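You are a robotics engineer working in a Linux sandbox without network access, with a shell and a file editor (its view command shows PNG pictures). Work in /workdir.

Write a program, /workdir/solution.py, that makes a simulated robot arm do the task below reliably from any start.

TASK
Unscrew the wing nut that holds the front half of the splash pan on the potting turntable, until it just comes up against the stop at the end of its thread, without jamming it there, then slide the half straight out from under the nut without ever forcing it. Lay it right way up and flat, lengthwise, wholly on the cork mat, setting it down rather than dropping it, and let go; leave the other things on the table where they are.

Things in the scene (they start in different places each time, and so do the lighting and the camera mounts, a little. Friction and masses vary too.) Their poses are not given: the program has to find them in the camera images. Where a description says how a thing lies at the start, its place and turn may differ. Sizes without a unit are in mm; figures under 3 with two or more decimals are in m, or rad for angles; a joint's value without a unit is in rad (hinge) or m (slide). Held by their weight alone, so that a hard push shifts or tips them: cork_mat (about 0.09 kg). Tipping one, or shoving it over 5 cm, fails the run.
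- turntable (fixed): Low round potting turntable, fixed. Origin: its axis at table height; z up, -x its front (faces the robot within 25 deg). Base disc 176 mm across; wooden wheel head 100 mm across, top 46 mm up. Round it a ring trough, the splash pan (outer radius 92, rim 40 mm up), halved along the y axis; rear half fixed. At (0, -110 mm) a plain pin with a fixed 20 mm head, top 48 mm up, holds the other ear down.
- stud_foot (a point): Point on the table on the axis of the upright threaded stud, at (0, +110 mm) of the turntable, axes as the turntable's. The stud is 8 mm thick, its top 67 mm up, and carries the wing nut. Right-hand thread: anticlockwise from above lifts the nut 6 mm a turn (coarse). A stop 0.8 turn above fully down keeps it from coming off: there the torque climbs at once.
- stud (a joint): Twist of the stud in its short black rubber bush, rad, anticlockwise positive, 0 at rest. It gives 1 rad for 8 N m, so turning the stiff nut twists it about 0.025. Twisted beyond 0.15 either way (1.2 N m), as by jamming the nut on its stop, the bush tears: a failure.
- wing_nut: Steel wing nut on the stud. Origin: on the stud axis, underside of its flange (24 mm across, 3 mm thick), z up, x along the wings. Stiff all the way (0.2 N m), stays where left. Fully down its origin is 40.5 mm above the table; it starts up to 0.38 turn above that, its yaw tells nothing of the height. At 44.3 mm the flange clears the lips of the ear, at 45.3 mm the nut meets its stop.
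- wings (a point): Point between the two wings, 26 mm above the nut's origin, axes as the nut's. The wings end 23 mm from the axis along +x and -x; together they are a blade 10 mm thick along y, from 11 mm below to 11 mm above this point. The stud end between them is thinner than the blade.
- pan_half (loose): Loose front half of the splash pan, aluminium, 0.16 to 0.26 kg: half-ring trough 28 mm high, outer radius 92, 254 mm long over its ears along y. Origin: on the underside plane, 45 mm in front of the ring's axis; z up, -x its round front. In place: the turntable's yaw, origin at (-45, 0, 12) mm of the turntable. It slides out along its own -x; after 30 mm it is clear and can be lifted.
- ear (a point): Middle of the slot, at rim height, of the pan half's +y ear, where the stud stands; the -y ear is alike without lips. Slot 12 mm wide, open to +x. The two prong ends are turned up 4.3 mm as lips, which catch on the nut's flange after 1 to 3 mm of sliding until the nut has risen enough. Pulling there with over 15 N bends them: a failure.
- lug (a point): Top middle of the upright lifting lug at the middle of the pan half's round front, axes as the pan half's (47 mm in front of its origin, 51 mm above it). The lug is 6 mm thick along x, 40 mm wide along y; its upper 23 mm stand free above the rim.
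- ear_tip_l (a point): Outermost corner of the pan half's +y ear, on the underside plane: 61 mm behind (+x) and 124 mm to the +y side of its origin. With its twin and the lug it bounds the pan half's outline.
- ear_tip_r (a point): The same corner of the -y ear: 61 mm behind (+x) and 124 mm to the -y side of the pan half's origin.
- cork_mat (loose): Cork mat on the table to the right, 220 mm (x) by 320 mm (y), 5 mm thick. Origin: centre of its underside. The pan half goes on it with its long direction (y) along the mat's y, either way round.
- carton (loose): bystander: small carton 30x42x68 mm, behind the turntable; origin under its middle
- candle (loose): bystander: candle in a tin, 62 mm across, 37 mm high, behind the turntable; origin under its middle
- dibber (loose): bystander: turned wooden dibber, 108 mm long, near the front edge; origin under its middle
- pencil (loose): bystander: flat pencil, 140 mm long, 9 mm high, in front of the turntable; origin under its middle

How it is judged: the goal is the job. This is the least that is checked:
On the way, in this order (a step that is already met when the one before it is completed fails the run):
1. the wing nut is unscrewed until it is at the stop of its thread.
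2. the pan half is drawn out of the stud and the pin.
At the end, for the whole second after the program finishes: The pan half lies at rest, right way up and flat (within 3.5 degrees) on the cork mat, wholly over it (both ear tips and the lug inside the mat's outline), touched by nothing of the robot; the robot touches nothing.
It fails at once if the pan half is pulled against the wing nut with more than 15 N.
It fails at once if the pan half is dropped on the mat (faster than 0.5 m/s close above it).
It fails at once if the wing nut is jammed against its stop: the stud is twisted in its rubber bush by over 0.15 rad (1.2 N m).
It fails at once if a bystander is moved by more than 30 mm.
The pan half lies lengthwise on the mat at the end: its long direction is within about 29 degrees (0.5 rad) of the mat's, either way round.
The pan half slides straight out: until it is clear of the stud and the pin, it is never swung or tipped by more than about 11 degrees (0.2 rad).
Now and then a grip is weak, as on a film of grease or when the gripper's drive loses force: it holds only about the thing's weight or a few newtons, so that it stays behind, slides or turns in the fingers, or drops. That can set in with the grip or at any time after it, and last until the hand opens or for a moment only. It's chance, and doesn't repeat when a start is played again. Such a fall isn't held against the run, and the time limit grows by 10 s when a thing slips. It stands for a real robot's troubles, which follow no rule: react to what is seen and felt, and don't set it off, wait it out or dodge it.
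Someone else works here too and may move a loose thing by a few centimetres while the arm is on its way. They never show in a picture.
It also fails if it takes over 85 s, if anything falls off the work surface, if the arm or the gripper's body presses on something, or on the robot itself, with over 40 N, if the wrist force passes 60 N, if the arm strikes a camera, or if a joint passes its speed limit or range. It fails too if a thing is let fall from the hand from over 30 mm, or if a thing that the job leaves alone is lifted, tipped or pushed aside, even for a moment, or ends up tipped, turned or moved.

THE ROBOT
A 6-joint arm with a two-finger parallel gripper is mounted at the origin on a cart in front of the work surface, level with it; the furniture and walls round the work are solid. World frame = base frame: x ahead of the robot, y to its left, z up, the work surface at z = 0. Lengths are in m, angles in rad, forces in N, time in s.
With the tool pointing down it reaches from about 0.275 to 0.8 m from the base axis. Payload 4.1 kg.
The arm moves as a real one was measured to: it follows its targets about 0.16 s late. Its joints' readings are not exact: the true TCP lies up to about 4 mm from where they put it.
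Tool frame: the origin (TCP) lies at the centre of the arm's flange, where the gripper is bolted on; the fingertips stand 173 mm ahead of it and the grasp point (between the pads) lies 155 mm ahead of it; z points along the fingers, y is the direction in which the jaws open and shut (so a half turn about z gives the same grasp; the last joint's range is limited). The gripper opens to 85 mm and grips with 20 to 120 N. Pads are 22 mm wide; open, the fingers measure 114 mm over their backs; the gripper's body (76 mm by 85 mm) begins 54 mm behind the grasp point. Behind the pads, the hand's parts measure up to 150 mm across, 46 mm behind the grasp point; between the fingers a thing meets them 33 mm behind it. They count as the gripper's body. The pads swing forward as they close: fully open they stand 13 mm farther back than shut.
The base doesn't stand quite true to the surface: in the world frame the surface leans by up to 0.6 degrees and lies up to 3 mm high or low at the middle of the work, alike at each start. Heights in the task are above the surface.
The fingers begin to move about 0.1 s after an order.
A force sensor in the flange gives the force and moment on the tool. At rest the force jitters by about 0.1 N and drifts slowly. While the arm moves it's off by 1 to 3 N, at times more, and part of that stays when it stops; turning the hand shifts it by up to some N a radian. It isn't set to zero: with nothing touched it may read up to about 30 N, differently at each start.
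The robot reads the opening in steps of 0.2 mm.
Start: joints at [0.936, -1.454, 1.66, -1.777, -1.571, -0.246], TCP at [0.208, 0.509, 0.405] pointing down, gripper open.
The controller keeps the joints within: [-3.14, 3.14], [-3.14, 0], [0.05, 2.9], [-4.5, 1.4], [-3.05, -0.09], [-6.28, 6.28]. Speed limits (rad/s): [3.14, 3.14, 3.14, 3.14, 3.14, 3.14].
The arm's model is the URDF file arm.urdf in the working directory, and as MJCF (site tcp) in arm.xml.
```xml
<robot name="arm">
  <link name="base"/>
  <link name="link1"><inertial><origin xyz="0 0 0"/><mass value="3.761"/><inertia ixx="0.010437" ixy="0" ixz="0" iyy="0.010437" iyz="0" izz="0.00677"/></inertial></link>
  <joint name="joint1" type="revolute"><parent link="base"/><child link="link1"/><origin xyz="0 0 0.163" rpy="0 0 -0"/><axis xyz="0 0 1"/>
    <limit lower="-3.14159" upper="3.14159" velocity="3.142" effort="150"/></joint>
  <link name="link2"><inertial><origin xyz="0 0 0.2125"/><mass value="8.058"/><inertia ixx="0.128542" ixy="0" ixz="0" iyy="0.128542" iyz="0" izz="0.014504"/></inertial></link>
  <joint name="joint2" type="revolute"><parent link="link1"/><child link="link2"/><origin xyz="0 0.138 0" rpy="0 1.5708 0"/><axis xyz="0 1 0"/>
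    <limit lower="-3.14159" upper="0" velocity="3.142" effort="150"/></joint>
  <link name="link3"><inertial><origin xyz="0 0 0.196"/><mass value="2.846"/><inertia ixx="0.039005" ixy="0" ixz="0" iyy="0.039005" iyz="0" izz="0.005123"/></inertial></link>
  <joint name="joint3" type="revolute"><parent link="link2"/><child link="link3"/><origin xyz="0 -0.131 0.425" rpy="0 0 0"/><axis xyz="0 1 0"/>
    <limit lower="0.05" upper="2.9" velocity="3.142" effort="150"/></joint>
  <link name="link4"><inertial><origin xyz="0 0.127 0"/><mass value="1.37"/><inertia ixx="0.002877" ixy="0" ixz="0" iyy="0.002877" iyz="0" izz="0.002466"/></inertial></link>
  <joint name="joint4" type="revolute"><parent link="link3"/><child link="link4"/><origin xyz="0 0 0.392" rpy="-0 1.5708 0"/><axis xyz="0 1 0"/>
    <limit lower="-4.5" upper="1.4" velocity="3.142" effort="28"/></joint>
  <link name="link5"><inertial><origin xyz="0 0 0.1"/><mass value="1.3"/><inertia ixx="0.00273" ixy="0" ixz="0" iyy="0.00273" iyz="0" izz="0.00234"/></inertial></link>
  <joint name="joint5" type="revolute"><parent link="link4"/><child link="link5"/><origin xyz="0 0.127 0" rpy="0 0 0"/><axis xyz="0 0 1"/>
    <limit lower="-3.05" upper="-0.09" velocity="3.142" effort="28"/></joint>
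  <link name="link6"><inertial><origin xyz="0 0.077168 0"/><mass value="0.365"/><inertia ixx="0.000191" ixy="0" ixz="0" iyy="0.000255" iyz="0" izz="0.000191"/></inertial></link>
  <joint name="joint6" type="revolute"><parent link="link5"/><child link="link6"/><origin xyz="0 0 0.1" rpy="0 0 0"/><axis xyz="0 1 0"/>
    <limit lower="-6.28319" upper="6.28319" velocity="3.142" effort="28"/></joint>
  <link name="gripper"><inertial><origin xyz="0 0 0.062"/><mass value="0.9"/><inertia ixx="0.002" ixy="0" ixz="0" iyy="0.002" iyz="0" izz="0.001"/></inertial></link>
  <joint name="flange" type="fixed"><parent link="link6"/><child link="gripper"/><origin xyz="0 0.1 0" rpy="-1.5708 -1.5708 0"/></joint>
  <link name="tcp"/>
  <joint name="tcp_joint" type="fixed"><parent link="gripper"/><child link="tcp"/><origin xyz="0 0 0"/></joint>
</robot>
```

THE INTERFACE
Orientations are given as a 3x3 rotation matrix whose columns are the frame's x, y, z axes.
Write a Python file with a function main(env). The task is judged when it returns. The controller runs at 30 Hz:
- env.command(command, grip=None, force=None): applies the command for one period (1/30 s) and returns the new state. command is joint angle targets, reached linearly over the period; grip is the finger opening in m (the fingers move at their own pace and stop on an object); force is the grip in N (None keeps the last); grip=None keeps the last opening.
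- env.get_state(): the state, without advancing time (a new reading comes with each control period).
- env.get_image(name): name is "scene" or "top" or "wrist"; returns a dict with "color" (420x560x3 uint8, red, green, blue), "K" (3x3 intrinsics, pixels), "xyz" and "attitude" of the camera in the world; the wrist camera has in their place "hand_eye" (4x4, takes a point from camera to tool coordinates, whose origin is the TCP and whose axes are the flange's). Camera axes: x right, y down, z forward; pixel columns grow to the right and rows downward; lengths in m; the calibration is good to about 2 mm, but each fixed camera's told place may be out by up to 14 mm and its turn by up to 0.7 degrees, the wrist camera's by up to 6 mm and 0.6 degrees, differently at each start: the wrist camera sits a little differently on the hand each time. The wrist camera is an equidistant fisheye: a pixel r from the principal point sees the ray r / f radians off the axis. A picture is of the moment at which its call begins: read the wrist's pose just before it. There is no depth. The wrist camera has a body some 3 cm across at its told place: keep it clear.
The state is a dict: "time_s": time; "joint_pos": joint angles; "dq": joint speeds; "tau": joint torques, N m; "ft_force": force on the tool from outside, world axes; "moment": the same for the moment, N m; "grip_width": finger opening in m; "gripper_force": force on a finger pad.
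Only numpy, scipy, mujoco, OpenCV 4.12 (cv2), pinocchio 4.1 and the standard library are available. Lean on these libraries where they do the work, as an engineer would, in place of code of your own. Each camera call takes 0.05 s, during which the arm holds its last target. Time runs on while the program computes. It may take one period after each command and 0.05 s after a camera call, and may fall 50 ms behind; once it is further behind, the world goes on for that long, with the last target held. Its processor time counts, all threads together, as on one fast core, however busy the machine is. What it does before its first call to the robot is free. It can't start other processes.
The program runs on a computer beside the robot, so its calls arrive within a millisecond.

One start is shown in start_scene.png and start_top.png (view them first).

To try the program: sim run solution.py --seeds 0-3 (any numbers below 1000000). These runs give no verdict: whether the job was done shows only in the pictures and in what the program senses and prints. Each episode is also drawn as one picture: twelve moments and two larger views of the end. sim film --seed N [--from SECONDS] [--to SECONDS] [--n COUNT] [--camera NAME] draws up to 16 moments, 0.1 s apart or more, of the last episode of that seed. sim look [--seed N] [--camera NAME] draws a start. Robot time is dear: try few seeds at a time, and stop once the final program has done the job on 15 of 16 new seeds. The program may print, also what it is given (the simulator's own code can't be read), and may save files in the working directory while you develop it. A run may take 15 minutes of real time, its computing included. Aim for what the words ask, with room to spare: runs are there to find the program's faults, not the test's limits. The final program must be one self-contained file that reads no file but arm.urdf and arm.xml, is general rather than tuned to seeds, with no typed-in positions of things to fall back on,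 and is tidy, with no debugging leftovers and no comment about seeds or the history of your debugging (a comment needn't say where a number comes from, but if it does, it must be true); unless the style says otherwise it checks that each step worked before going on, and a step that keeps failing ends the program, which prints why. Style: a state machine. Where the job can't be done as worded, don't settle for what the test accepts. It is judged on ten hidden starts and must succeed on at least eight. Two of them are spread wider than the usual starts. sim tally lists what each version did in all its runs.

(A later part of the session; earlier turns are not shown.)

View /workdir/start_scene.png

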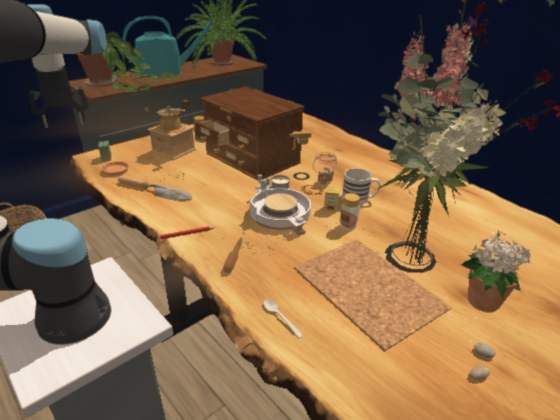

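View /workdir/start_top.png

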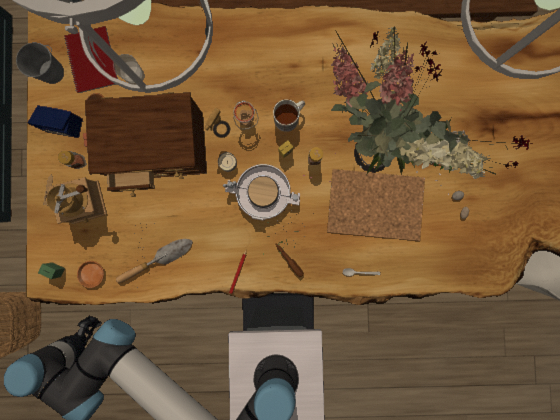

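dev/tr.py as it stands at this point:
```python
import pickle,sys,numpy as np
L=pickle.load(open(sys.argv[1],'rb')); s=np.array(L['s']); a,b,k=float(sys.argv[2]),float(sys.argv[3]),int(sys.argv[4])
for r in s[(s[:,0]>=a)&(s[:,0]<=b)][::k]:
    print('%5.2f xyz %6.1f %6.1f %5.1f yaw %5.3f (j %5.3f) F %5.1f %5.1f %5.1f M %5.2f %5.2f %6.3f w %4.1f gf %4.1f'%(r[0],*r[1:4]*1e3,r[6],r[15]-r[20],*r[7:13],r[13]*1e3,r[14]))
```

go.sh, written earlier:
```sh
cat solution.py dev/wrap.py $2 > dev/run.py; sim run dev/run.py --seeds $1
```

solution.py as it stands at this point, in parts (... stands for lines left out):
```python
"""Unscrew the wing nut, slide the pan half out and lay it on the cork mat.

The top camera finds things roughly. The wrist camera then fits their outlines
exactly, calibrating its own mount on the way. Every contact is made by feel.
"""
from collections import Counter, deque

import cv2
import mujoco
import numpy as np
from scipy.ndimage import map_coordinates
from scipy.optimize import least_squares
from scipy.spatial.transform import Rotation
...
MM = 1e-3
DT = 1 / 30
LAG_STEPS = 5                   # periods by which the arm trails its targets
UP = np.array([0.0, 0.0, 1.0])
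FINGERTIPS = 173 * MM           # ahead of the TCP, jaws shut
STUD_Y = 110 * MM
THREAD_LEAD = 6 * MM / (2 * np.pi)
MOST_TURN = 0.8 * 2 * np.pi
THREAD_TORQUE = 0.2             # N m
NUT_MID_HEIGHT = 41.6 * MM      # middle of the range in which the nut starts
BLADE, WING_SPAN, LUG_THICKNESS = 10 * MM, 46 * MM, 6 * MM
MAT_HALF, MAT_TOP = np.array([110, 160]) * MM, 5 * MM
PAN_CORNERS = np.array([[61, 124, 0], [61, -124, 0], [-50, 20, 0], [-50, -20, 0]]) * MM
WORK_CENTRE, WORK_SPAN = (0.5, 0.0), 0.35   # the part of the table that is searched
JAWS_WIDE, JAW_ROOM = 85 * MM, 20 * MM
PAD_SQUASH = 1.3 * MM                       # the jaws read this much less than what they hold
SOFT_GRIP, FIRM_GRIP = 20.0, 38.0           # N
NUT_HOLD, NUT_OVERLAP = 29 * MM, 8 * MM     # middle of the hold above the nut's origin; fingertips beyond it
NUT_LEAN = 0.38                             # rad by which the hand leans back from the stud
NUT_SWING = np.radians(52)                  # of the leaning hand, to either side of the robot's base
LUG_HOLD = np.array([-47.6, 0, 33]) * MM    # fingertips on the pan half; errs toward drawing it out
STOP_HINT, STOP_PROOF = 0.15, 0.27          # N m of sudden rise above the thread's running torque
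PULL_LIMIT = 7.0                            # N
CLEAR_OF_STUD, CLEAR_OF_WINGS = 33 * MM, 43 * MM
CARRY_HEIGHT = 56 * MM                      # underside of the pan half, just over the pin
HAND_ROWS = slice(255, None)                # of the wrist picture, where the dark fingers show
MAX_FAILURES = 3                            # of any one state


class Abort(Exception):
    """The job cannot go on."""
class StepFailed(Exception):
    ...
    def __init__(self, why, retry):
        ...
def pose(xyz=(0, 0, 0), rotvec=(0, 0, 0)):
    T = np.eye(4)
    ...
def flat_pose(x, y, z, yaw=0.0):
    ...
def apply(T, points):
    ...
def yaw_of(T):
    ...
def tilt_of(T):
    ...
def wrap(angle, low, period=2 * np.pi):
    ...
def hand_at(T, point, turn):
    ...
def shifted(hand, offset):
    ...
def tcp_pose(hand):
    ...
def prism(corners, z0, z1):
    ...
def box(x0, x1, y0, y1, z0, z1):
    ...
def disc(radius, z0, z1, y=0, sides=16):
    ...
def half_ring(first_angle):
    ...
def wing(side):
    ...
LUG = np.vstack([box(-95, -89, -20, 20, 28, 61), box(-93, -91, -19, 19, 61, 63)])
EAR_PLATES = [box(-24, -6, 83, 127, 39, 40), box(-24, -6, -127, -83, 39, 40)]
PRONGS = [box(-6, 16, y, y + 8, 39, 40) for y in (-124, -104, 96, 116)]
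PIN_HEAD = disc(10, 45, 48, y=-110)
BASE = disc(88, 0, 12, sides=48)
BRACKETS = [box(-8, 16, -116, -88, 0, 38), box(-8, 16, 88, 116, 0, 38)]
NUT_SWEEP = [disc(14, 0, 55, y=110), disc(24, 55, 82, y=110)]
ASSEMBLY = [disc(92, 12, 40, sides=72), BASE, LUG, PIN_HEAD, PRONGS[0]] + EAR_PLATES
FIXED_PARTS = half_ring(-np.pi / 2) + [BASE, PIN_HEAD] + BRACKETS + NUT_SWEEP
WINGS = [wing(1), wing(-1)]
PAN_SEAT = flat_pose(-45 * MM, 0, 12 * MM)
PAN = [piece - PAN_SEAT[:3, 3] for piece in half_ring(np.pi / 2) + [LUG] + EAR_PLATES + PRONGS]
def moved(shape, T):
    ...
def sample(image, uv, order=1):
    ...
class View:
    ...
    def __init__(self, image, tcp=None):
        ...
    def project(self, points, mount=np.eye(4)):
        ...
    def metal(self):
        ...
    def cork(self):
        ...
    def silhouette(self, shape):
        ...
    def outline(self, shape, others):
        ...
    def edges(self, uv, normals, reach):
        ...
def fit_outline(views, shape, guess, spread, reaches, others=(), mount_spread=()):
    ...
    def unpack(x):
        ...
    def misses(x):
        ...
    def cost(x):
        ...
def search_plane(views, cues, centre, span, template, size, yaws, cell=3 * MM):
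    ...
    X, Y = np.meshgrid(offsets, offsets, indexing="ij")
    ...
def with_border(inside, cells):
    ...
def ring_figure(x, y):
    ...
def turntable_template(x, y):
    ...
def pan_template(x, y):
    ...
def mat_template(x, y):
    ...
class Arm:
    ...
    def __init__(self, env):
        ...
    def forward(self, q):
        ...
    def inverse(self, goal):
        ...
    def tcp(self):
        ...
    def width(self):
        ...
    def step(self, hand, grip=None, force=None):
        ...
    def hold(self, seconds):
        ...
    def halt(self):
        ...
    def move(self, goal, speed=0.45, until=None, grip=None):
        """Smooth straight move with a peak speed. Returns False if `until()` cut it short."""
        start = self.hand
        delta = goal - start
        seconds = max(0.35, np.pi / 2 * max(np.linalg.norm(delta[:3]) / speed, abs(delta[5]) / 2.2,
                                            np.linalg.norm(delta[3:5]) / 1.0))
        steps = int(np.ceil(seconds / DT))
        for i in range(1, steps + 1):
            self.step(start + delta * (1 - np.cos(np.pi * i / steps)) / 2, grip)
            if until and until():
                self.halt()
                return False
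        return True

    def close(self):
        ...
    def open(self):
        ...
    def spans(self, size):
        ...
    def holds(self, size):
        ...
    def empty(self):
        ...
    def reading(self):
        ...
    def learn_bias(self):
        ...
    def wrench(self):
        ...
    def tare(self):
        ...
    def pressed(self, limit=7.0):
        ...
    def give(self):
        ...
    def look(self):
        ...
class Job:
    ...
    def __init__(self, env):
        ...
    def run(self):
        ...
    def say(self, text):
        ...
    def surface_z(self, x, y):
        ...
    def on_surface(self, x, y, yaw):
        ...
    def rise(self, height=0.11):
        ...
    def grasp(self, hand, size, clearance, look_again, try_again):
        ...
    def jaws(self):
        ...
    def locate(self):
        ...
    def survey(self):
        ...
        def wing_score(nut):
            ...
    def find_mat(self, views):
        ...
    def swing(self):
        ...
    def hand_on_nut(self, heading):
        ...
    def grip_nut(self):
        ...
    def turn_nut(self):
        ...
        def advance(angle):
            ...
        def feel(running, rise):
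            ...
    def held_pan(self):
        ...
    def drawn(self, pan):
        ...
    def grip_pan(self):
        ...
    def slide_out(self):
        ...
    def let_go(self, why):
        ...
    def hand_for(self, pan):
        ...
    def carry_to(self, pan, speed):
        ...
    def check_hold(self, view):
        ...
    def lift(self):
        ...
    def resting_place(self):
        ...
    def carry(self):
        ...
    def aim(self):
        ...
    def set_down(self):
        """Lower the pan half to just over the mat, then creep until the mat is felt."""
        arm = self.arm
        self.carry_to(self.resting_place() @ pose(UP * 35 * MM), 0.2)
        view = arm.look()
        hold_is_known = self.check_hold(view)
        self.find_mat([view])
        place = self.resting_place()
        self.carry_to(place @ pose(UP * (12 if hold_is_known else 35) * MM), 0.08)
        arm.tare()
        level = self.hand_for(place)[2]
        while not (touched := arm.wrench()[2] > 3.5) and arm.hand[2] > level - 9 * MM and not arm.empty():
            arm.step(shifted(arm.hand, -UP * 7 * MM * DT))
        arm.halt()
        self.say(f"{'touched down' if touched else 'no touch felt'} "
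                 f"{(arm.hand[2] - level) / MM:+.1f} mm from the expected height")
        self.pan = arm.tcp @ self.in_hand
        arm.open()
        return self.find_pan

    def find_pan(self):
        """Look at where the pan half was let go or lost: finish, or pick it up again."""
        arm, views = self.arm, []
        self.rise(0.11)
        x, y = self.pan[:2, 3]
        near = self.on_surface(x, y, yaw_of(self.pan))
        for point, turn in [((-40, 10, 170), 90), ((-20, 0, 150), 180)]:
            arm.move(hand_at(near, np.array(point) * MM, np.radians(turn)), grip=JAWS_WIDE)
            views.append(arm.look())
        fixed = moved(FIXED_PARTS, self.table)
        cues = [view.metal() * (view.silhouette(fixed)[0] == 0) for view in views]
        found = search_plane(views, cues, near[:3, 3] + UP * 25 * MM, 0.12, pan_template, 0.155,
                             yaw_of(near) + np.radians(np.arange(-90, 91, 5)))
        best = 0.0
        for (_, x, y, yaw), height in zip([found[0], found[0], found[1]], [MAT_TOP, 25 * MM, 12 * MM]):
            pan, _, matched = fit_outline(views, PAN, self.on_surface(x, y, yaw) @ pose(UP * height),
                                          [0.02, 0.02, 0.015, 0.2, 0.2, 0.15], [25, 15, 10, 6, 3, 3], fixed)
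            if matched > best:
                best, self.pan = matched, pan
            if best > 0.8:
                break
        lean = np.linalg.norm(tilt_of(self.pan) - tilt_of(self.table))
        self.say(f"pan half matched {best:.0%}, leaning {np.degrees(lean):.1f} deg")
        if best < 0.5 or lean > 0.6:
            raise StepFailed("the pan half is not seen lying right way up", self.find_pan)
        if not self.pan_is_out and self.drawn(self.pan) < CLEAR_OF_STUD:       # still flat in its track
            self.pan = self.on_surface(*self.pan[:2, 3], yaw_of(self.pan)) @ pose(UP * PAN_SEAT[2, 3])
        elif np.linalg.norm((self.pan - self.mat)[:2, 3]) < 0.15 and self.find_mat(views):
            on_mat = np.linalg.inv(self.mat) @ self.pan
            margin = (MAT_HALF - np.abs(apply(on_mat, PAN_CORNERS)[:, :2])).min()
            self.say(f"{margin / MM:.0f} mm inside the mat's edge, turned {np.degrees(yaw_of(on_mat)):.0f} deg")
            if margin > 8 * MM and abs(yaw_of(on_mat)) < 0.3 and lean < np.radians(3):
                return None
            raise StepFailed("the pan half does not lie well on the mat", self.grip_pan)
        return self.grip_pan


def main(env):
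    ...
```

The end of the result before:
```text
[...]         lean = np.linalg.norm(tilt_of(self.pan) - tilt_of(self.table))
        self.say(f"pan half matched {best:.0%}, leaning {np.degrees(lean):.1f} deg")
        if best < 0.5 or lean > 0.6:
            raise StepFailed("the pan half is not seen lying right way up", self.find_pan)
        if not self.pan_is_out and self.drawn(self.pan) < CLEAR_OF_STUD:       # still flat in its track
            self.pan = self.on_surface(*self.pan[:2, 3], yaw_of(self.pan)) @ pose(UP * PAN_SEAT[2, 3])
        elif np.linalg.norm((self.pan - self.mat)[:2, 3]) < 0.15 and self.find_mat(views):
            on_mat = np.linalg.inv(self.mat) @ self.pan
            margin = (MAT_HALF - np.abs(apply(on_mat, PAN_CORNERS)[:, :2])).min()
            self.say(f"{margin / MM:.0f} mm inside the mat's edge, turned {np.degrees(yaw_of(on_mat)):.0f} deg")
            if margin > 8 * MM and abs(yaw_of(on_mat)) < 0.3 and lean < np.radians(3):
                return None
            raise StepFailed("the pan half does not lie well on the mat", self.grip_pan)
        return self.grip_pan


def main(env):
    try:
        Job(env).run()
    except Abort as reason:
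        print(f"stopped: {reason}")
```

```bash
cd /workdir; python3 - <<'E'
s=open('solution.py').read()
def rep(a,b):
    global s
    assert s.count(a)==1,a
    s=s.replace(a,b)
def between(a,b,new):
    global s
    i=s.index(a); j=s.index(b,i); s=s[:i]+new+s[j:]
between("        best = 0.0\n","            if matched > best:",'''        guesses = [self.on_surface(x, y, yaw) @ pose(UP * height)
                   for _, x, y, yaw in found[:2] for height in (MAT_TOP, 25 * MM)]
        best = 0.0
        for guess in guesses if self.pan_is_out else [self.pan] + guesses:
            pan, _, matched = fit_outline(views, PAN, guess, [0.02, 0.02, 0.015, 0.2, 0.2, 0.15],
                                          [25, 15, 10, 6, 3, 3], fixed)
''')
rep('''        best = 0.0
        for guess''','''        best, seen = 0.0, None
        for guess''')
rep("best, self.pan = matched, pan","best, seen = matched, pan")
between("        lean = np.linalg.norm(tilt_of(self.pan)","            on_mat =",'''        if best < 0.5 or (lean := np.linalg.norm(tilt_of(seen) - tilt_of(self.table))) > 0.6:
            raise StepFailed("the pan half is not seen lying right way up", self.find_pan)
        self.say(f"pan half matched {best:.0%}, leaning {np.degrees(lean):.1f} deg")
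        self.pan = seen
        if not self.pan_is_out and self.drawn(seen) < CLEAR_OF_STUD:       # still flat in its track
            self.pan = self.on_surface(*seen[:2, 3], yaw_of(seen)) @ pose(UP * PAN_SEAT[2, 3])
        elif np.linalg.norm((seen - self.mat)[:2, 3]) < 0.15:
            if not self.find_mat(views):
                raise StepFailed("the mat is not seen under the pan half", self.find_pan)
''')
rep("np.linalg.norm(delta[3:5]) / 1.0))","np.linalg.norm(delta[3:5])))")
open('solution.py','w').write(s)
E
cat > dev/hook4.py <<'E'
def HOOK(job):
    # development only: the grip is reported weak once on the nut and once 10 mm into the slide
    holds=job.arm.holds; n=set()
    def holds2(size):
        if 'nut' not in n and size>.008 and job.turned>1 and job.arm.hand[5]>3.4: n.add('nut'); return False
        if 'pan' not in n and job.in_hand is not None and job.drawn(job.held_pan())>.010: n.add('pan'); return False
        return holds(size)
    job.arm.holds=holds2
E
bash dev/go.sh 12 dev/hook4.py
```

```text
seed 12: ran (77.36 s, 0.96 s of it while the program computed)
  peaks (forces smoothed over 0.04 s; joint_speed as a share of its limit): {'wrist_N': 9.12, 'joint_speed': 0.74}
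  printed:
      0.0 s  locate
      0.0 s  match: turntable 0.72, mat 0.69
      0.0 s  survey
      6.3 s  outline matched: turntable 98%, wings 94%
      6.3 s  grip_nut
     10.5 s  turn_nut
     12.8 s  turned 0.15 turn
     13.1 s  grip_nut
     16.7 s  turn_nut
     20.7 s  turned 0.40 turn
     20.9 s  grip_nut
     24.5 s  turn_nut
     27.4 s  turned 0.52 turn
     27.7 s  turn_nut failed: the wings slipped in the fingers: jaws at 8.1 mm, 43 N
     27.7 s  survey
     34.0 s  outline matched: turntable 99%, wings 87%
     34.0 s  grip_nut
     38.1 s  turn_nut
     41.6 s  turned 0.66 turn
     41.8 s  grip_nut
     45.4 s  turn_nut
     49.0 s  turned 0.78 turn, at the stop: the torque rose by 0.27 N m
     49.2 s  grip_pan
     53.6 s  slide_out
     56.3 s  slide_out failed: the grip gave way while sliding: jaws at 4.9 mm, 43 N
     56.3 s  find_pan
     58.9 s  pan half matched 91%, leaning 0.6 deg
     58.9 s  grip_pan
     63.0 s  slide_out
     65.9 s  slid out, peak pull 2.1 N
     65.9 s  lift
     66.8 s  in hand: matched 95%, off by 0.8 mm and 0.7 deg
     67.2 s  carry
     68.9 s  aim
     69.2 s  in hand: matched 90%, off by 0.7 mm and 0.8 deg
     69.2 s  mat match 0.32, 3 mm from where expected
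     69.2 s  set_down
     70.2 s  in hand: matched 91%, off by 0.7 mm and 0.8 deg
     70.2 s  mat match 0.43, 0 mm from where expected
     73.0 s  touched down +2.0 mm from the expected height
     73.2 s  find_pan
     75.8 s  pan half matched 87%, leaning 0.7 deg
     75.8 s  mat match 0.67, 3 mm from where expected
     75.8 s  34 mm inside the mat's edge, turned -1 deg
     75.8 s  done: the pan half lies on the mat
    dev/log_608_18.pkl tilt [-0.4 -2.9] z 3.3
seed 12 drawn, picture: /workdir/pics/film_28_12.png
1 run
```

```bash
cd /workdir; sim run solution.py --seeds 1000-1003 > dev/f1.txt; F='seed|peaks|failed|stop|slid|touch|inside|done|Error'; grep -E "$F" dev/f1.txt | grep -v drawn; sim run solution.py --seeds 1004-1007 > dev/f2.txt; grep -E "$F" dev/f2.txt | grep -v drawn
```

```text
seed 1000: ran (57.86 s, 0.66 s of it while the program computed)
  peaks (forces smoothed over 0.04 s; joint_speed as a share of its limit): {'wrist_N': 10.67, 'joint_speed': 0.74}; upsets: ['cork_mat was moved 30 mm at 49.0 s']
     36.2 s  turned 0.74 turn, at the stop: the torque rose by 0.28 N m
     41.3 s  slide_out
     46.2 s  slid out, peak pull 2.6 N
     53.5 s  touched down +3.6 mm from the expected height
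     56.3 s  31 mm inside the mat's edge, turned 2 deg
     56.3 s  done: the pan half lies on the mat
seed 1001: ran (48.37 s, 0.67 s of it while the program computed)
  peaks (forces smoothed over 0.04 s; joint_speed as a share of its limit): {'wrist_N': 9.05, 'joint_speed': 0.77}; upsets: ['cork_mat was moved 31 mm at 39.6 s']
     27.9 s  turned 0.52 turn, at the stop: the torque rose by 0.28 N m
     32.3 s  slide_out
     37.2 s  slid out, peak pull 2.1 N
     44.0 s  touched down +1.5 mm from the expected height
     46.8 s  36 mm inside the mat's edge, turned 0 deg
     46.8 s  done: the pan half lies on the mat
seed 1002: ran (56.39 s, 0.66 s of it while the program computed)
  peaks (forces smoothed over 0.04 s; joint_speed as a share of its limit): {'wrist_N': 7.75, 'joint_speed': 0.75}
     35.7 s  turned 0.68 turn, at the stop: the torque rose by 0.29 N m
     39.9 s  slide_out
     44.8 s  slid out, peak pull 1.6 N
     52.0 s  touched down +2.2 mm from the expected height
     54.9 s  35 mm inside the mat's edge, turned 0 deg
     54.9 s  done: the pan half lies on the mat
seed 1003: ran (49.69 s, 0.69 s of it while the program computed)
  peaks (forces smoothed over 0.04 s; joint_speed as a share of its limit): {'wrist_N': 8.48, 'joint_speed': 0.75}; upsets: ['cork_mat was moved 34 mm at 40.8 s']
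     28.2 s  turned 0.54 turn, at the stop: the torque rose by 0.30 N m
     33.1 s  slide_out
     38.0 s  slid out, peak pull 1.7 N
     45.3 s  touched down +3.1 mm from the expected height
     48.1 s  35 mm inside the mat's edge, turned 2 deg
     48.1 s  done: the pan half lies on the mat
seed 1004: ran (59.83 s, 0.72 s of it while the program computed)
  peaks (forces smoothed over 0.04 s; joint_speed as a share of its limit): {'wrist_N': 7.63, 'joint_speed': 0.74}; upsets: ['cork_mat was moved 32 mm at 50.7 s']
     37.8 s  turned 0.80 turn, at the stop: the torque rose by 0.29 N m
     42.8 s  slide_out
     47.7 s  slid out, peak pull 2.0 N
     55.5 s  touched down +3.1 mm from the expected height
     58.3 s  32 mm inside the mat's edge, turned 0 deg
     58.3 s  done: the pan half lies on the mat
seed 1005: ran (49.98 s, 0.68 s of it while the program computed)
  peaks (forces smoothed over 0.04 s; joint_speed as a share of its limit): {'wrist_N': 5.26, 'joint_speed': 0.75}
     28.9 s  turned 0.56 turn, at the stop: the torque rose by 0.29 N m
     33.9 s  slide_out
     38.8 s  slid out, peak pull 1.9 N
     45.6 s  touched down +2.9 mm from the expected height
     48.4 s  33 mm inside the mat's edge, turned 0 deg
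     48.4 s  done: the pan half lies on the mat
seed 1006: ran (59.17 s, 0.7 s of it while the program computed)
  peaks (forces smoothed over 0.04 s; joint_speed as a share of its limit): {'wrist_N': 6.62, 'joint_speed': 0.77}; upsets: ['cork_mat was moved 27 mm at 50.2 s']
     37.6 s  turned 0.78 turn, at the stop: the torque rose by 0.28 N m
     42.7 s  slide_out
     47.6 s  slid out, peak pull 1.5 N
     54.8 s  touched down +2.0 mm from the expected height
     57.6 s  35 mm inside the mat's edge, turned 0 deg
     57.6 s  done: the pan half lies on the mat
seed 1007: ran (48.97 s, 0.7 s of it while the program computed)
  peaks (forces smoothed over 0.04 s; joint_speed as a share of its limit): {'wrist_N': 6.01, 'joint_speed': 0.75}; upsets: ['cork_mat was moved 19 mm at 39.9 s']
     27.7 s  turned 0.51 turn, at the stop: the torque rose by 0.28 N m
     32.2 s  slide_out
     37.1 s  slid out, peak pull 1.4 N
     44.6 s  touched down +2.4 mm from the expected height
     47.4 s  33 mm inside the mat's edge, turned 0 deg
     47.4 s  done: the pan half lies on the mat
```

```bash
cd /workdir; F='seed|peaks|failed|stop|slid |touch|inside|done|Error'; sim run solution.py --seeds 1008-1011 > dev/f3.txt; grep -E "$F" dev/f3.txt | grep -v drawn; sim run solution.py --seeds 1012-1015 > dev/f4.txt; grep -E "$F" dev/f4.txt | grep -v drawn; ls pics | grep film | tail -30
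```

```text
seed 1008: ran (55.36 s, 0.66 s of it while the program computed)
  peaks (forces smoothed over 0.04 s; joint_speed as a share of its limit): {'wrist_N': 7.96, 'joint_speed': 0.75}; upsets: ['cork_mat was moved 19 mm at 38.1 s']
     35.5 s  turned 0.66 turn, at the stop: the torque rose by 0.27 N m
     44.3 s  slid out, peak pull 1.4 N
     51.0 s  touched down +1.3 mm from the expected height
     53.9 s  36 mm inside the mat's edge, turned 0 deg
     53.9 s  done: the pan half lies on the mat
seed 1009: ran (49.38 s, 0.71 s of it while the program computed)
  peaks (forces smoothed over 0.04 s; joint_speed as a share of its limit): {'wrist_N': 7.4, 'joint_speed': 0.74}; upsets: ['cork_mat was moved 32 mm at 40.1 s']
     27.9 s  turned 0.53 turn, at the stop: the torque rose by 0.27 N m
     37.5 s  slid out, peak pull 1.7 N
     45.0 s  touched down +2.7 mm from the expected height
     47.8 s  36 mm inside the mat's edge, turned 0 deg
     47.8 s  done: the pan half lies on the mat
seed 1010: ran (59.36 s, 0.72 s of it while the program computed)
  peaks (forces smoothed over 0.04 s; joint_speed as a share of its limit): {'wrist_N': 7.35, 'joint_speed': 0.79}
     38.3 s  turned 0.80 turn, at the stop: the torque rose by 0.30 N m
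     47.4 s  slid out, peak pull 2.2 N
     55.0 s  touched down +3.1 mm from the expected height
     57.8 s  34 mm inside the mat's edge, turned 2 deg
     57.8 s  done: the pan half lies on the mat
seed 1011: ran (51.7 s, 0.7 s of it while the program computed)
  peaks (forces smoothed over 0.04 s; joint_speed as a share of its limit): {'wrist_N': 6.81, 'joint_speed': 0.74}; upsets: ['cork_mat was moved 32 mm at 43.0 s']
     29.9 s  turned 0.62 turn, at the stop: the torque rose by 0.28 N m
     40.1 s  slid out, peak pull 1.8 N
     47.3 s  touched down +5.0 mm from the expected height
     50.2 s  36 mm inside the mat's edge, turned 0 deg
     50.2 s  done: the pan half lies on the mat
seed 1012: ran (56.43 s, 0.67 s of it while the program computed)
  peaks (forces smoothed over 0.04 s; joint_speed as a share of its limit): {'wrist_N': 5.16, 'joint_speed': 0.75}
     36.3 s  turned 0.69 turn, at the stop: the torque rose by 0.30 N m
     45.1 s  slid out, peak pull 1.6 N
     52.1 s  touched down +2.7 mm from the expected height
     54.9 s  33 mm inside the mat's edge, turned 0 deg
     54.9 s  done: the pan half lies on the mat
seed 1013: ran (43.1 s, 0.67 s of it while the program computed)
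  peaks (forces smoothed over 0.04 s; joint_speed as a share of its limit): {'wrist_N': 3.95, 'joint_speed': 0.74}; upsets: ['cork_mat was moved 30 mm at 35.1 s']
     22.4 s  turned 0.44 turn, at the stop: the torque rose by 0.28 N m
     32.1 s  slid out, peak pull 0.9 N
     38.8 s  touched down +9.7 mm from the expected height
     41.6 s  35 mm inside the mat's edge, turned 2 deg
     41.6 s  done: the pan half lies on the mat
seed 1014: ran (56.59 s, 0.66 s of it while the program computed)
  peaks (forces smoothed over 0.04 s; joint_speed as a share of its limit): {'wrist_N': 7.88, 'joint_speed': 0.79}
     35.4 s  turned 0.69 turn, at the stop: the torque rose by 0.28 N m
     44.7 s  slid out, peak pull 1.0 N
     52.2 s  touched down +3.4 mm from the expected height
     55.1 s  36 mm inside the mat's edge, turned 0 deg
     55.1 s  done: the pan half lies on the mat
seed 1015: ran (47.49 s, 0.69 s of it while the program computed)
  peaks (forces smoothed over 0.04 s; joint_speed as a share of its limit): {'wrist_N': 6.36, 'joint_speed': 0.75}; upsets: ['cork_mat was moved 29 mm at 38.6 s']
     26.3 s  turned 0.46 turn, at the stop: the torque rose by 0.29 N m
     36.0 s  slid out, peak pull 2.6 N
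     43.1 s  touched down +2.4 mm from the expected height
     45.9 s  36 mm inside the mat's edge, turned 0 deg
     45.9 s  done: the pan half lies on the mat
film_23_119.png
film_23_150.png
film_23_28.png
film_24_9.png
film_25_39.png
film_26_8.png
film_27_10.png
film_28_12.png
film_2_1.png
film_32_1000.png
film_32_1001.png
film_32_1002.png
film_32_1003.png
film_36_1004.png
film_36_1005.png
film_36_1006.png
film_36_1007.png
film_40_1008.png
film_40_1009.png
film_40_1010.png
film_40_1011.png
film_44_1012.png
film_44_1013.png
film_44_1014.png
film_44_1015.png
film_6_11.png
film_6_4.png
film_6_6.png
film_6_7.png
film_7_1.png
```

```bash
cd /workdir; bash dev/go.sh 1013 | tail -9 | tee dev/o.txt; python3 dev/tr.py $(grep -o 'dev/log[^ ]*' dev/o.txt) 37.3 39.3 2
```

```text
     38.9 s  touched down +9.4 mm from the expected height
     39.1 s  find_pan
     41.6 s  pan half matched 87%, leaning 1.9 deg
     41.6 s  mat match 0.62, 3 mm from where expected
     41.6 s  35 mm inside the mat's edge, turned 2 deg
     41.6 s  done: the pan half lies on the mat
    dev/log_629_90.pkl tilt [ 2.1 -4. ] z 2.1
seed 1013 drawn, picture: /workdir/pics/film_45_1013.png
1 run
37.33 xyz  546.2 -410.7  72.6 yaw 1.703 (j 1.702) F  -0.4  -0.3  -1.8 M -0.03  0.06 -0.004 w  4.9 gf 42.3
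37.39 xyz  546.3 -411.3  69.4 yaw 1.707 (j 1.702) F  -0.6  -0.0  -1.9 M -0.03  0.07  0.002 w  4.9 gf 42.3
37.46 xyz  546.3 -412.2  64.8 yaw 1.712 (j 1.704) F  -0.3  -0.3  -1.2 M -0.01  0.07  0.006 w  4.9 gf 42.3
37.52 xyz  546.4 -413.2  59.7 yaw 1.718 (j 1.707) F  -0.4  -0.2  -1.0 M -0.02  0.05 -0.003 w  4.9 gf 42.3
37.59 xyz  546.5 -414.1  55.0 yaw 1.723 (j 1.712) F  -0.7  -0.2  -0.7 M -0.01  0.05  0.006 w  4.9 gf 42.3
37.66 xyz  546.5 -414.8  51.9 yaw 1.727 (j 1.716) F  -0.4   0.3  -1.0 M -0.02  0.06 -0.001 w  4.9 gf 42.3
37.73 xyz  546.5 -415.0  50.7 yaw 1.728 (j 1.721) F  -0.0  -0.4  -1.5 M -0.03  0.06 -0.008 w  4.9 gf 42.3
37.79 xyz  546.5 -415.0  50.7 yaw 1.728 (j 1.724) F  -0.4   0.0  -2.7 M -0.05  0.08  0.005 w  4.9 gf 42.3
37.86 xyz  546.5 -415.0  50.7 yaw 1.728 (j 1.726) F  -0.9   0.4  -2.1 M -0.03  0.07  0.011 w  4.9 gf 42.3
37.92 xyz  546.5 -415.0  50.7 yaw 1.728 (j 1.727) F  -0.4  -0.2  -1.6 M -0.03  0.08  0.004 w  4.9 gf 42.3
37.99 xyz  546.5 -415.0  50.7 yaw 1.728 (j 1.727) F  -0.8  -0.4  -1.6 M -0.02  0.06  0.005 w  4.9 gf 42.3
38.06 xyz  546.5 -415.0  50.7 yaw 1.728 (j 1.728) F  -0.6  -0.0  -1.3 M -0.02  0.07  0.000 w  4.9 gf 42.3
38.12 xyz  546.5 -415.0  50.3 yaw 1.728 (j 1.728) F   0.3  -0.1  -0.0 M -0.01  0.00 -0.002 w  4.9 gf 42.3
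38.19 xyz  546.5 -415.0  49.8 yaw 1.728 (j 1.728) F  -0.0  -0.1   0.4 M -0.00 -0.00  0.002 w  4.9 gf 42.3
38.26 xyz  546.5 -415.0  49.3 yaw 1.728 (j 1.728) F   0.2  -0.0   0.4 M  0.00  0.00  0.006 w  4.9 gf 42.3
38.33 xyz  546.5 -415.0  48.9 yaw 1.728 (j 1.728) F  -0.3   0.1   0.2 M -0.00  0.00  0.001 w  4.9 gf 42.3
38.39 xyz  546.5 -415.0  48.4 yaw 1.728 (j 1.728) F   0.0  -0.3   0.2 M  0.01  0.01  0.012 w  4.9 gf 42.3
38.46 xyz  546.5 -415.0  47.9 yaw 1.728 (j 1.728) F   0.1   0.2   0.1 M  0.01  0.01 -0.004 w  4.9 gf 42.3
38.52 xyz  546.5 -415.0  47.5 yaw 1.728 (j 1.728) F   0.3  -0.1   0.8 M  0.02 -0.00 -0.014 w  4.9 gf 42.6
38.59 xyz  546.5 -415.0  48.2 yaw 1.728 (j 1.728) F  -0.1   0.7   4.3 M  0.18  0.16 -0.017 w  4.9 gf 43.0
38.66 xyz  546.5 -415.0  48.2 yaw 1.728 (j 1.728) F  -0.4   0.7   6.2 M  0.29  0.25 -0.009 w  4.9 gf 43.0
38.73 xyz  546.5 -415.0  48.2 yaw 1.728 (j 1.728) F   0.1   0.3   4.3 M  0.16  0.11 -0.010 w  4.9 gf 42.8
38.79 xyz  546.5 -415.0  48.2 yaw 1.728 (j 1.728) F   0.2   0.1   3.6 M  0.07  0.02 -0.020 w  4.9 gf 42.7
38.86 xyz  546.5 -415.0  48.2 yaw 1.728 (j 1.728) F   0.3   0.2   3.4 M  0.05 -0.01  0.001 w  4.9 gf 42.7
38.92 xyz  546.5 -415.0  48.2 yaw 1.728 (j 1.728) F   0.3  -0.2   3.3 M  0.04 -0.03 -0.006 w  4.9 gf 42.7
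38.99 xyz  546.5 -415.0  48.2 yaw 1.728 (j 1.728) F   0.4  -0.0   3.4 M  0.03 -0.02  0.003 w  8.5 gf  0.0
39.06 xyz  546.5 -415.0  48.2 yaw 1.728 (j 1.728) F   0.5  -0.2   2.2 M  0.03 -0.10 -0.011 w 18.3 gf  0.0
39.12 xyz  546.5 -415.0  49.2 yaw 1.728 (j 1.728) F   0.4  -0.3   2.4 M  0.03 -0.06 -0.002 w 25.7 gf  0.0
39.19 xyz  546.5 -415.0  57.2 yaw 1.728 (j 1.728) F   0.3  -0.4   1.6 M  0.02 -0.06 -0.009 w 26.1 gf  0.0
39.26 xyz  546.5 -415.0  71.1 yaw 1.728 (j 1.728) F   0.1  -0.0   0.1 M  0.01 -0.06  0.002 w 26.1 gf  0.0
```

View /workdir/pics/film_44_1013.png

```bash
cd /workdir; cat > dev/ends.py <<'E'
import cv2,glob,sys,subprocess,numpy as np
ims=[]
for f in sys.argv[1:]:
    seed=f[:-4].split('_')[-1]
    p=subprocess.run(['sim','look','--seed',seed,'--camera','top'],capture_output=True,text=True).stdout.split()[-1]
    a=cv2.imread(p); b=cv2.resize(cv2.imread(f)[675:,600:],(560,420),interpolation=cv2.INTER_AREA)
    ims.append(np.hstack([a[115:305,190:455],b[115:305,190:455]]))
ims+=[ims[0]*0]*(-len(ims)%3)
cv2.imwrite('dev/m.png',np.vstack([np.hstack(ims[i:i+3]) for i in range(0,len(ims),3)]))
E
python3 dev/ends.py pics/film_{32,36,40,44}_10??.png
```

View /workdir/dev/m.png

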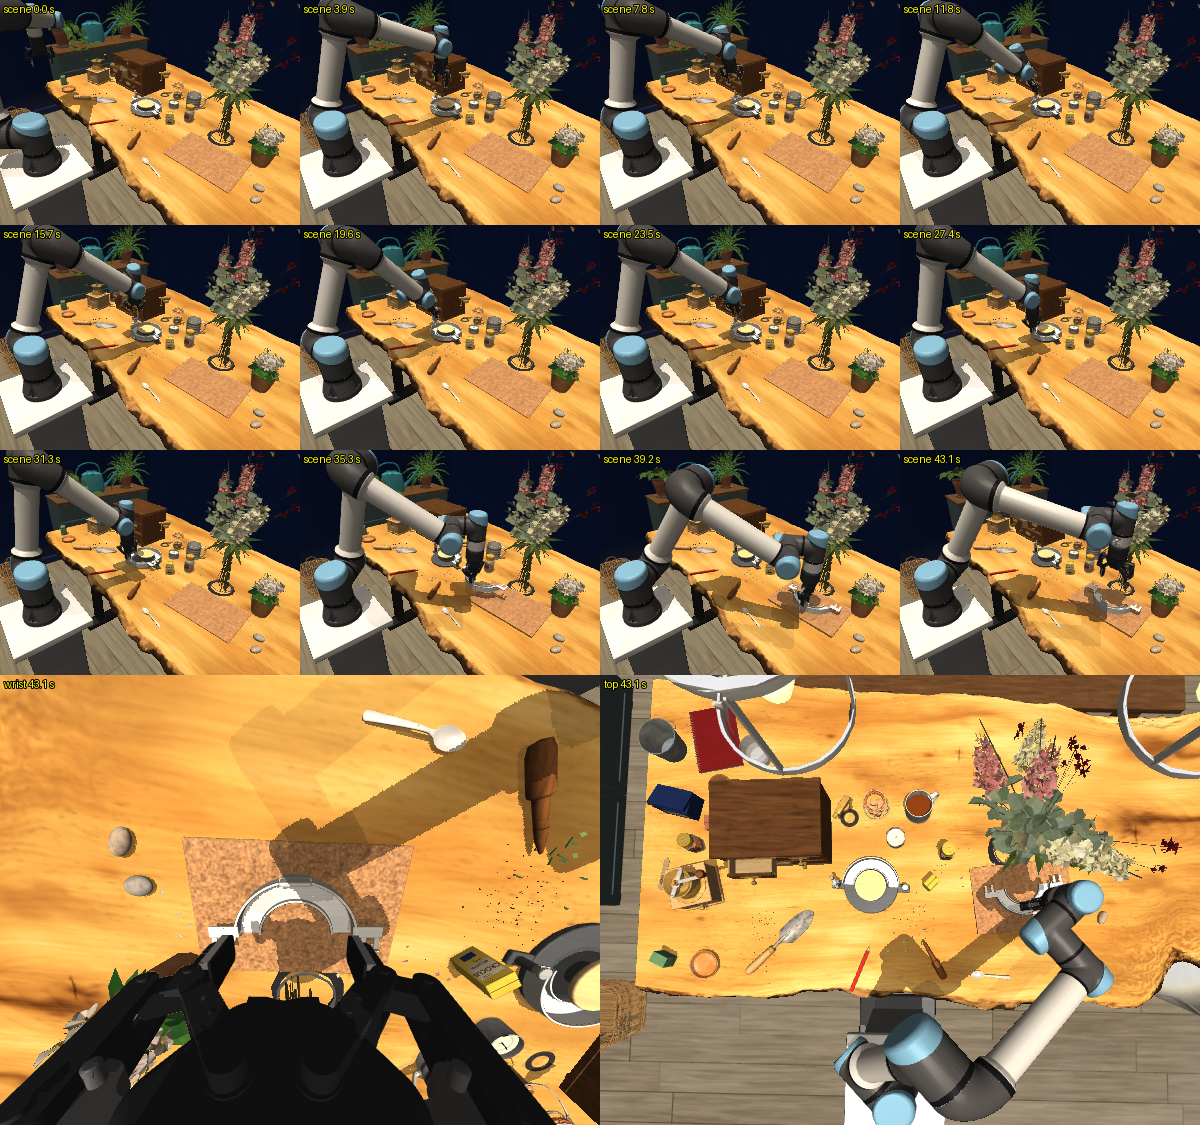

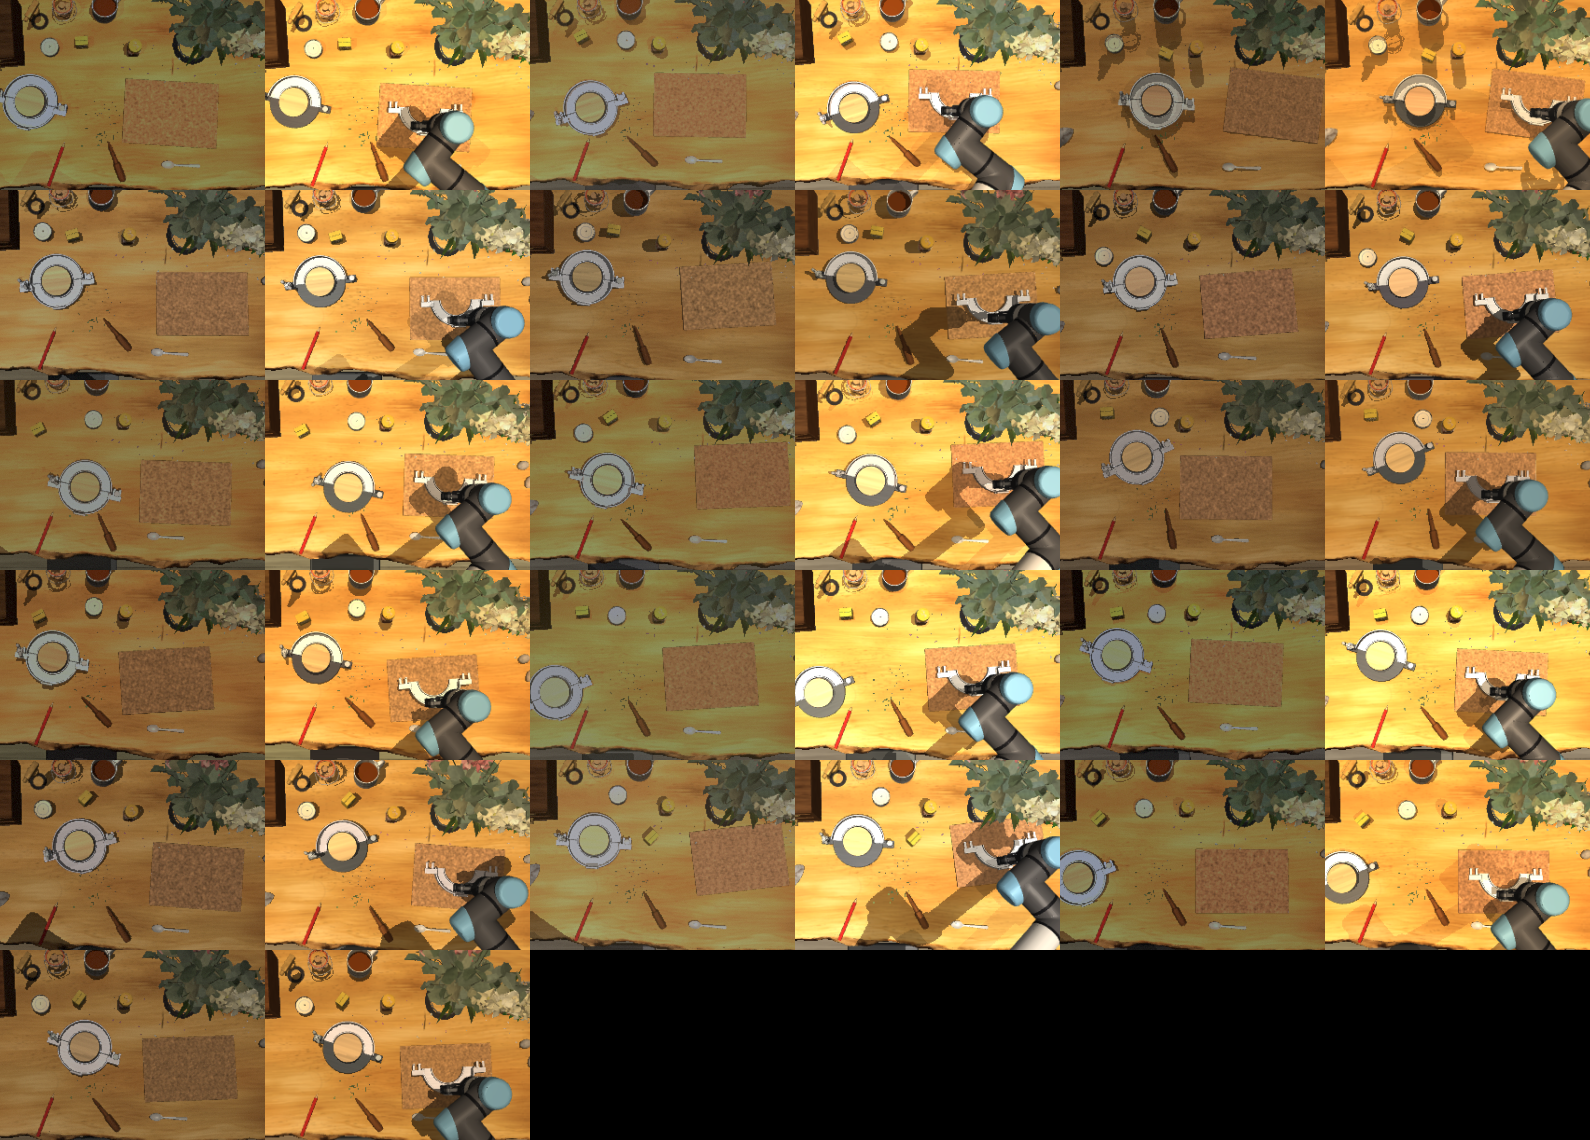

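```bash
cd /workdir; python3 - <<'E'
s=open('solution.py').read()
def rep(a,b):
    global s
    assert s.count(a)==1,a
    s=s.replace(a,b)
rep("CARRY_HEIGHT = 56 * MM                      # underside of the pan half, just over the pin","CARRY_HEIGHT = 80 * MM                      # underside of the pan half, over the tallest bystander")
rep("(12 if hold_is_known else 35)","(19 if hold_is_known else 35)")
rep("""fits their outlines
exactly, calibrating""","""fits their outlines
closely, calibrating""")
open('solution.py','w').write(s)
E
F='seed|peaks|failed|stop|slid |touch|inside|done|Error'; for r in 2000-2003 2004-2007; do sim run solution.py --seeds $r > dev/g$r.txt; grep -E "$F" dev/g$r.txt | grep -v drawn; done
```

```text
seed 2000: ran (58.88 s, 0.64 s of it while the program computed)
  peaks (forces smoothed over 0.04 s; joint_speed as a share of its limit): {'wrist_N': 4.54, 'joint_speed': 0.74}; upsets: ['cork_mat was moved 18 mm at 49.1 s']
     36.6 s  turned 0.72 turn, at the stop: the torque rose by 0.30 N m
     46.2 s  slid out, peak pull 1.7 N
     54.5 s  touched down +4.5 mm from the expected height
     57.4 s  35 mm inside the mat's edge, turned 2 deg
     57.4 s  done: the pan half lies on the mat
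seed 2001: ran (60.0 s, 0.67 s of it while the program computed)
  peaks (forces smoothed over 0.04 s; joint_speed as a share of its limit): {'wrist_N': 6.18, 'joint_speed': 0.76}
     37.6 s  turned 0.78 turn, at the stop: the torque rose by 0.30 N m
     47.0 s  slid out, peak pull 2.1 N
     55.6 s  touched down +3.1 mm from the expected height
     58.5 s  36 mm inside the mat's edge, turned 1 deg
     58.5 s  done: the pan half lies on the mat
seed 2002: ran (60.31 s, 0.68 s of it while the program computed)
  peaks (forces smoothed over 0.04 s; joint_speed as a share of its limit): {'wrist_N': 6.83, 'joint_speed': 0.74}
     37.5 s  turned 0.77 turn, at the stop: the torque rose by 0.29 N m
     47.0 s  slid out, peak pull 1.9 N
     56.0 s  touched down +3.1 mm from the expected height
     58.8 s  35 mm inside the mat's edge, turned 2 deg
     58.8 s  done: the pan half lies on the mat
seed 2003: ran (54.13 s, 0.67 s of it while the program computed)
  peaks (forces smoothed over 0.04 s; joint_speed as a share of its limit): {'wrist_N': 9.06, 'joint_speed': 0.77}
     31.6 s  turned 0.68 turn, at the stop: the torque rose by 0.29 N m
     41.3 s  slid out, peak pull 1.8 N
     49.8 s  touched down +2.0 mm from the expected height
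     52.6 s  36 mm inside the mat's edge, turned 0 deg
     52.6 s  done: the pan half lies on the mat
seed 2004: ran (54.08 s, 0.68 s of it while the program computed)
  peaks (forces smoothed over 0.04 s; joint_speed as a share of its limit): {'wrist_N': 9.42, 'joint_speed': 0.75}; upsets: ['cork_mat was moved 35 mm at 44.2 s']
     31.1 s  turned 0.67 turn, at the stop: the torque rose by 0.28 N m
     40.9 s  slid out, peak pull 1.6 N
     49.7 s  touched down +3.1 mm from the expected height
     52.5 s  35 mm inside the mat's edge, turned 2 deg
     52.5 s  done: the pan half lies on the mat
seed 2005: ran (51.75 s, 0.68 s of it while the program computed)
  peaks (forces smoothed over 0.04 s; joint_speed as a share of its limit): {'wrist_N': 7.1, 'joint_speed': 0.76}; upsets: ['cork_mat was moved 27 mm at 41.9 s']
     29.7 s  turned 0.59 turn, at the stop: the torque rose by 0.28 N m
     39.1 s  slid out, peak pull 1.9 N
     47.4 s  touched down +2.0 mm from the expected height
     50.2 s  36 mm inside the mat's edge, turned 0 deg
     50.2 s  done: the pan half lies on the mat
seed 2006: ran (55.98 s, 0.78 s of it while the program computed)
  peaks (forces smoothed over 0.04 s; joint_speed as a share of its limit): {'wrist_N': 9.29, 'joint_speed': 0.74}; upsets: ['cork_mat was moved 24 mm at 47.4 s']
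     27.2 s  turned 0.50 turn, at the stop: the torque rose by 0.27 N m
     36.5 s  slide_out failed: the grip gave way while sliding: jaws at 5.7 mm, 10 N
     43.9 s  slid out, peak pull 1.2 N
     51.6 s  touched down +11.8 mm from the expected height
     54.4 s  28 mm inside the mat's edge, turned 2 deg
     54.4 s  done: the pan half lies on the mat
seed 2007: ran (46.04 s, 0.74 s of it while the program computed)
  peaks (forces smoothed over 0.04 s; joint_speed as a share of its limit): {'wrist_N': 5.69, 'joint_speed': 0.75}; upsets: ['cork_mat was moved 34 mm at 35.9 s']
     22.6 s  turned 0.46 turn, at the stop: the torque rose by 0.27 N m
     32.5 s  slid out, peak pull 1.7 N
     41.6 s  touched down +4.1 mm from the expected height
     44.4 s  33 mm inside the mat's edge, turned 0 deg
     44.4 s  done: the pan half lies on the mat
```

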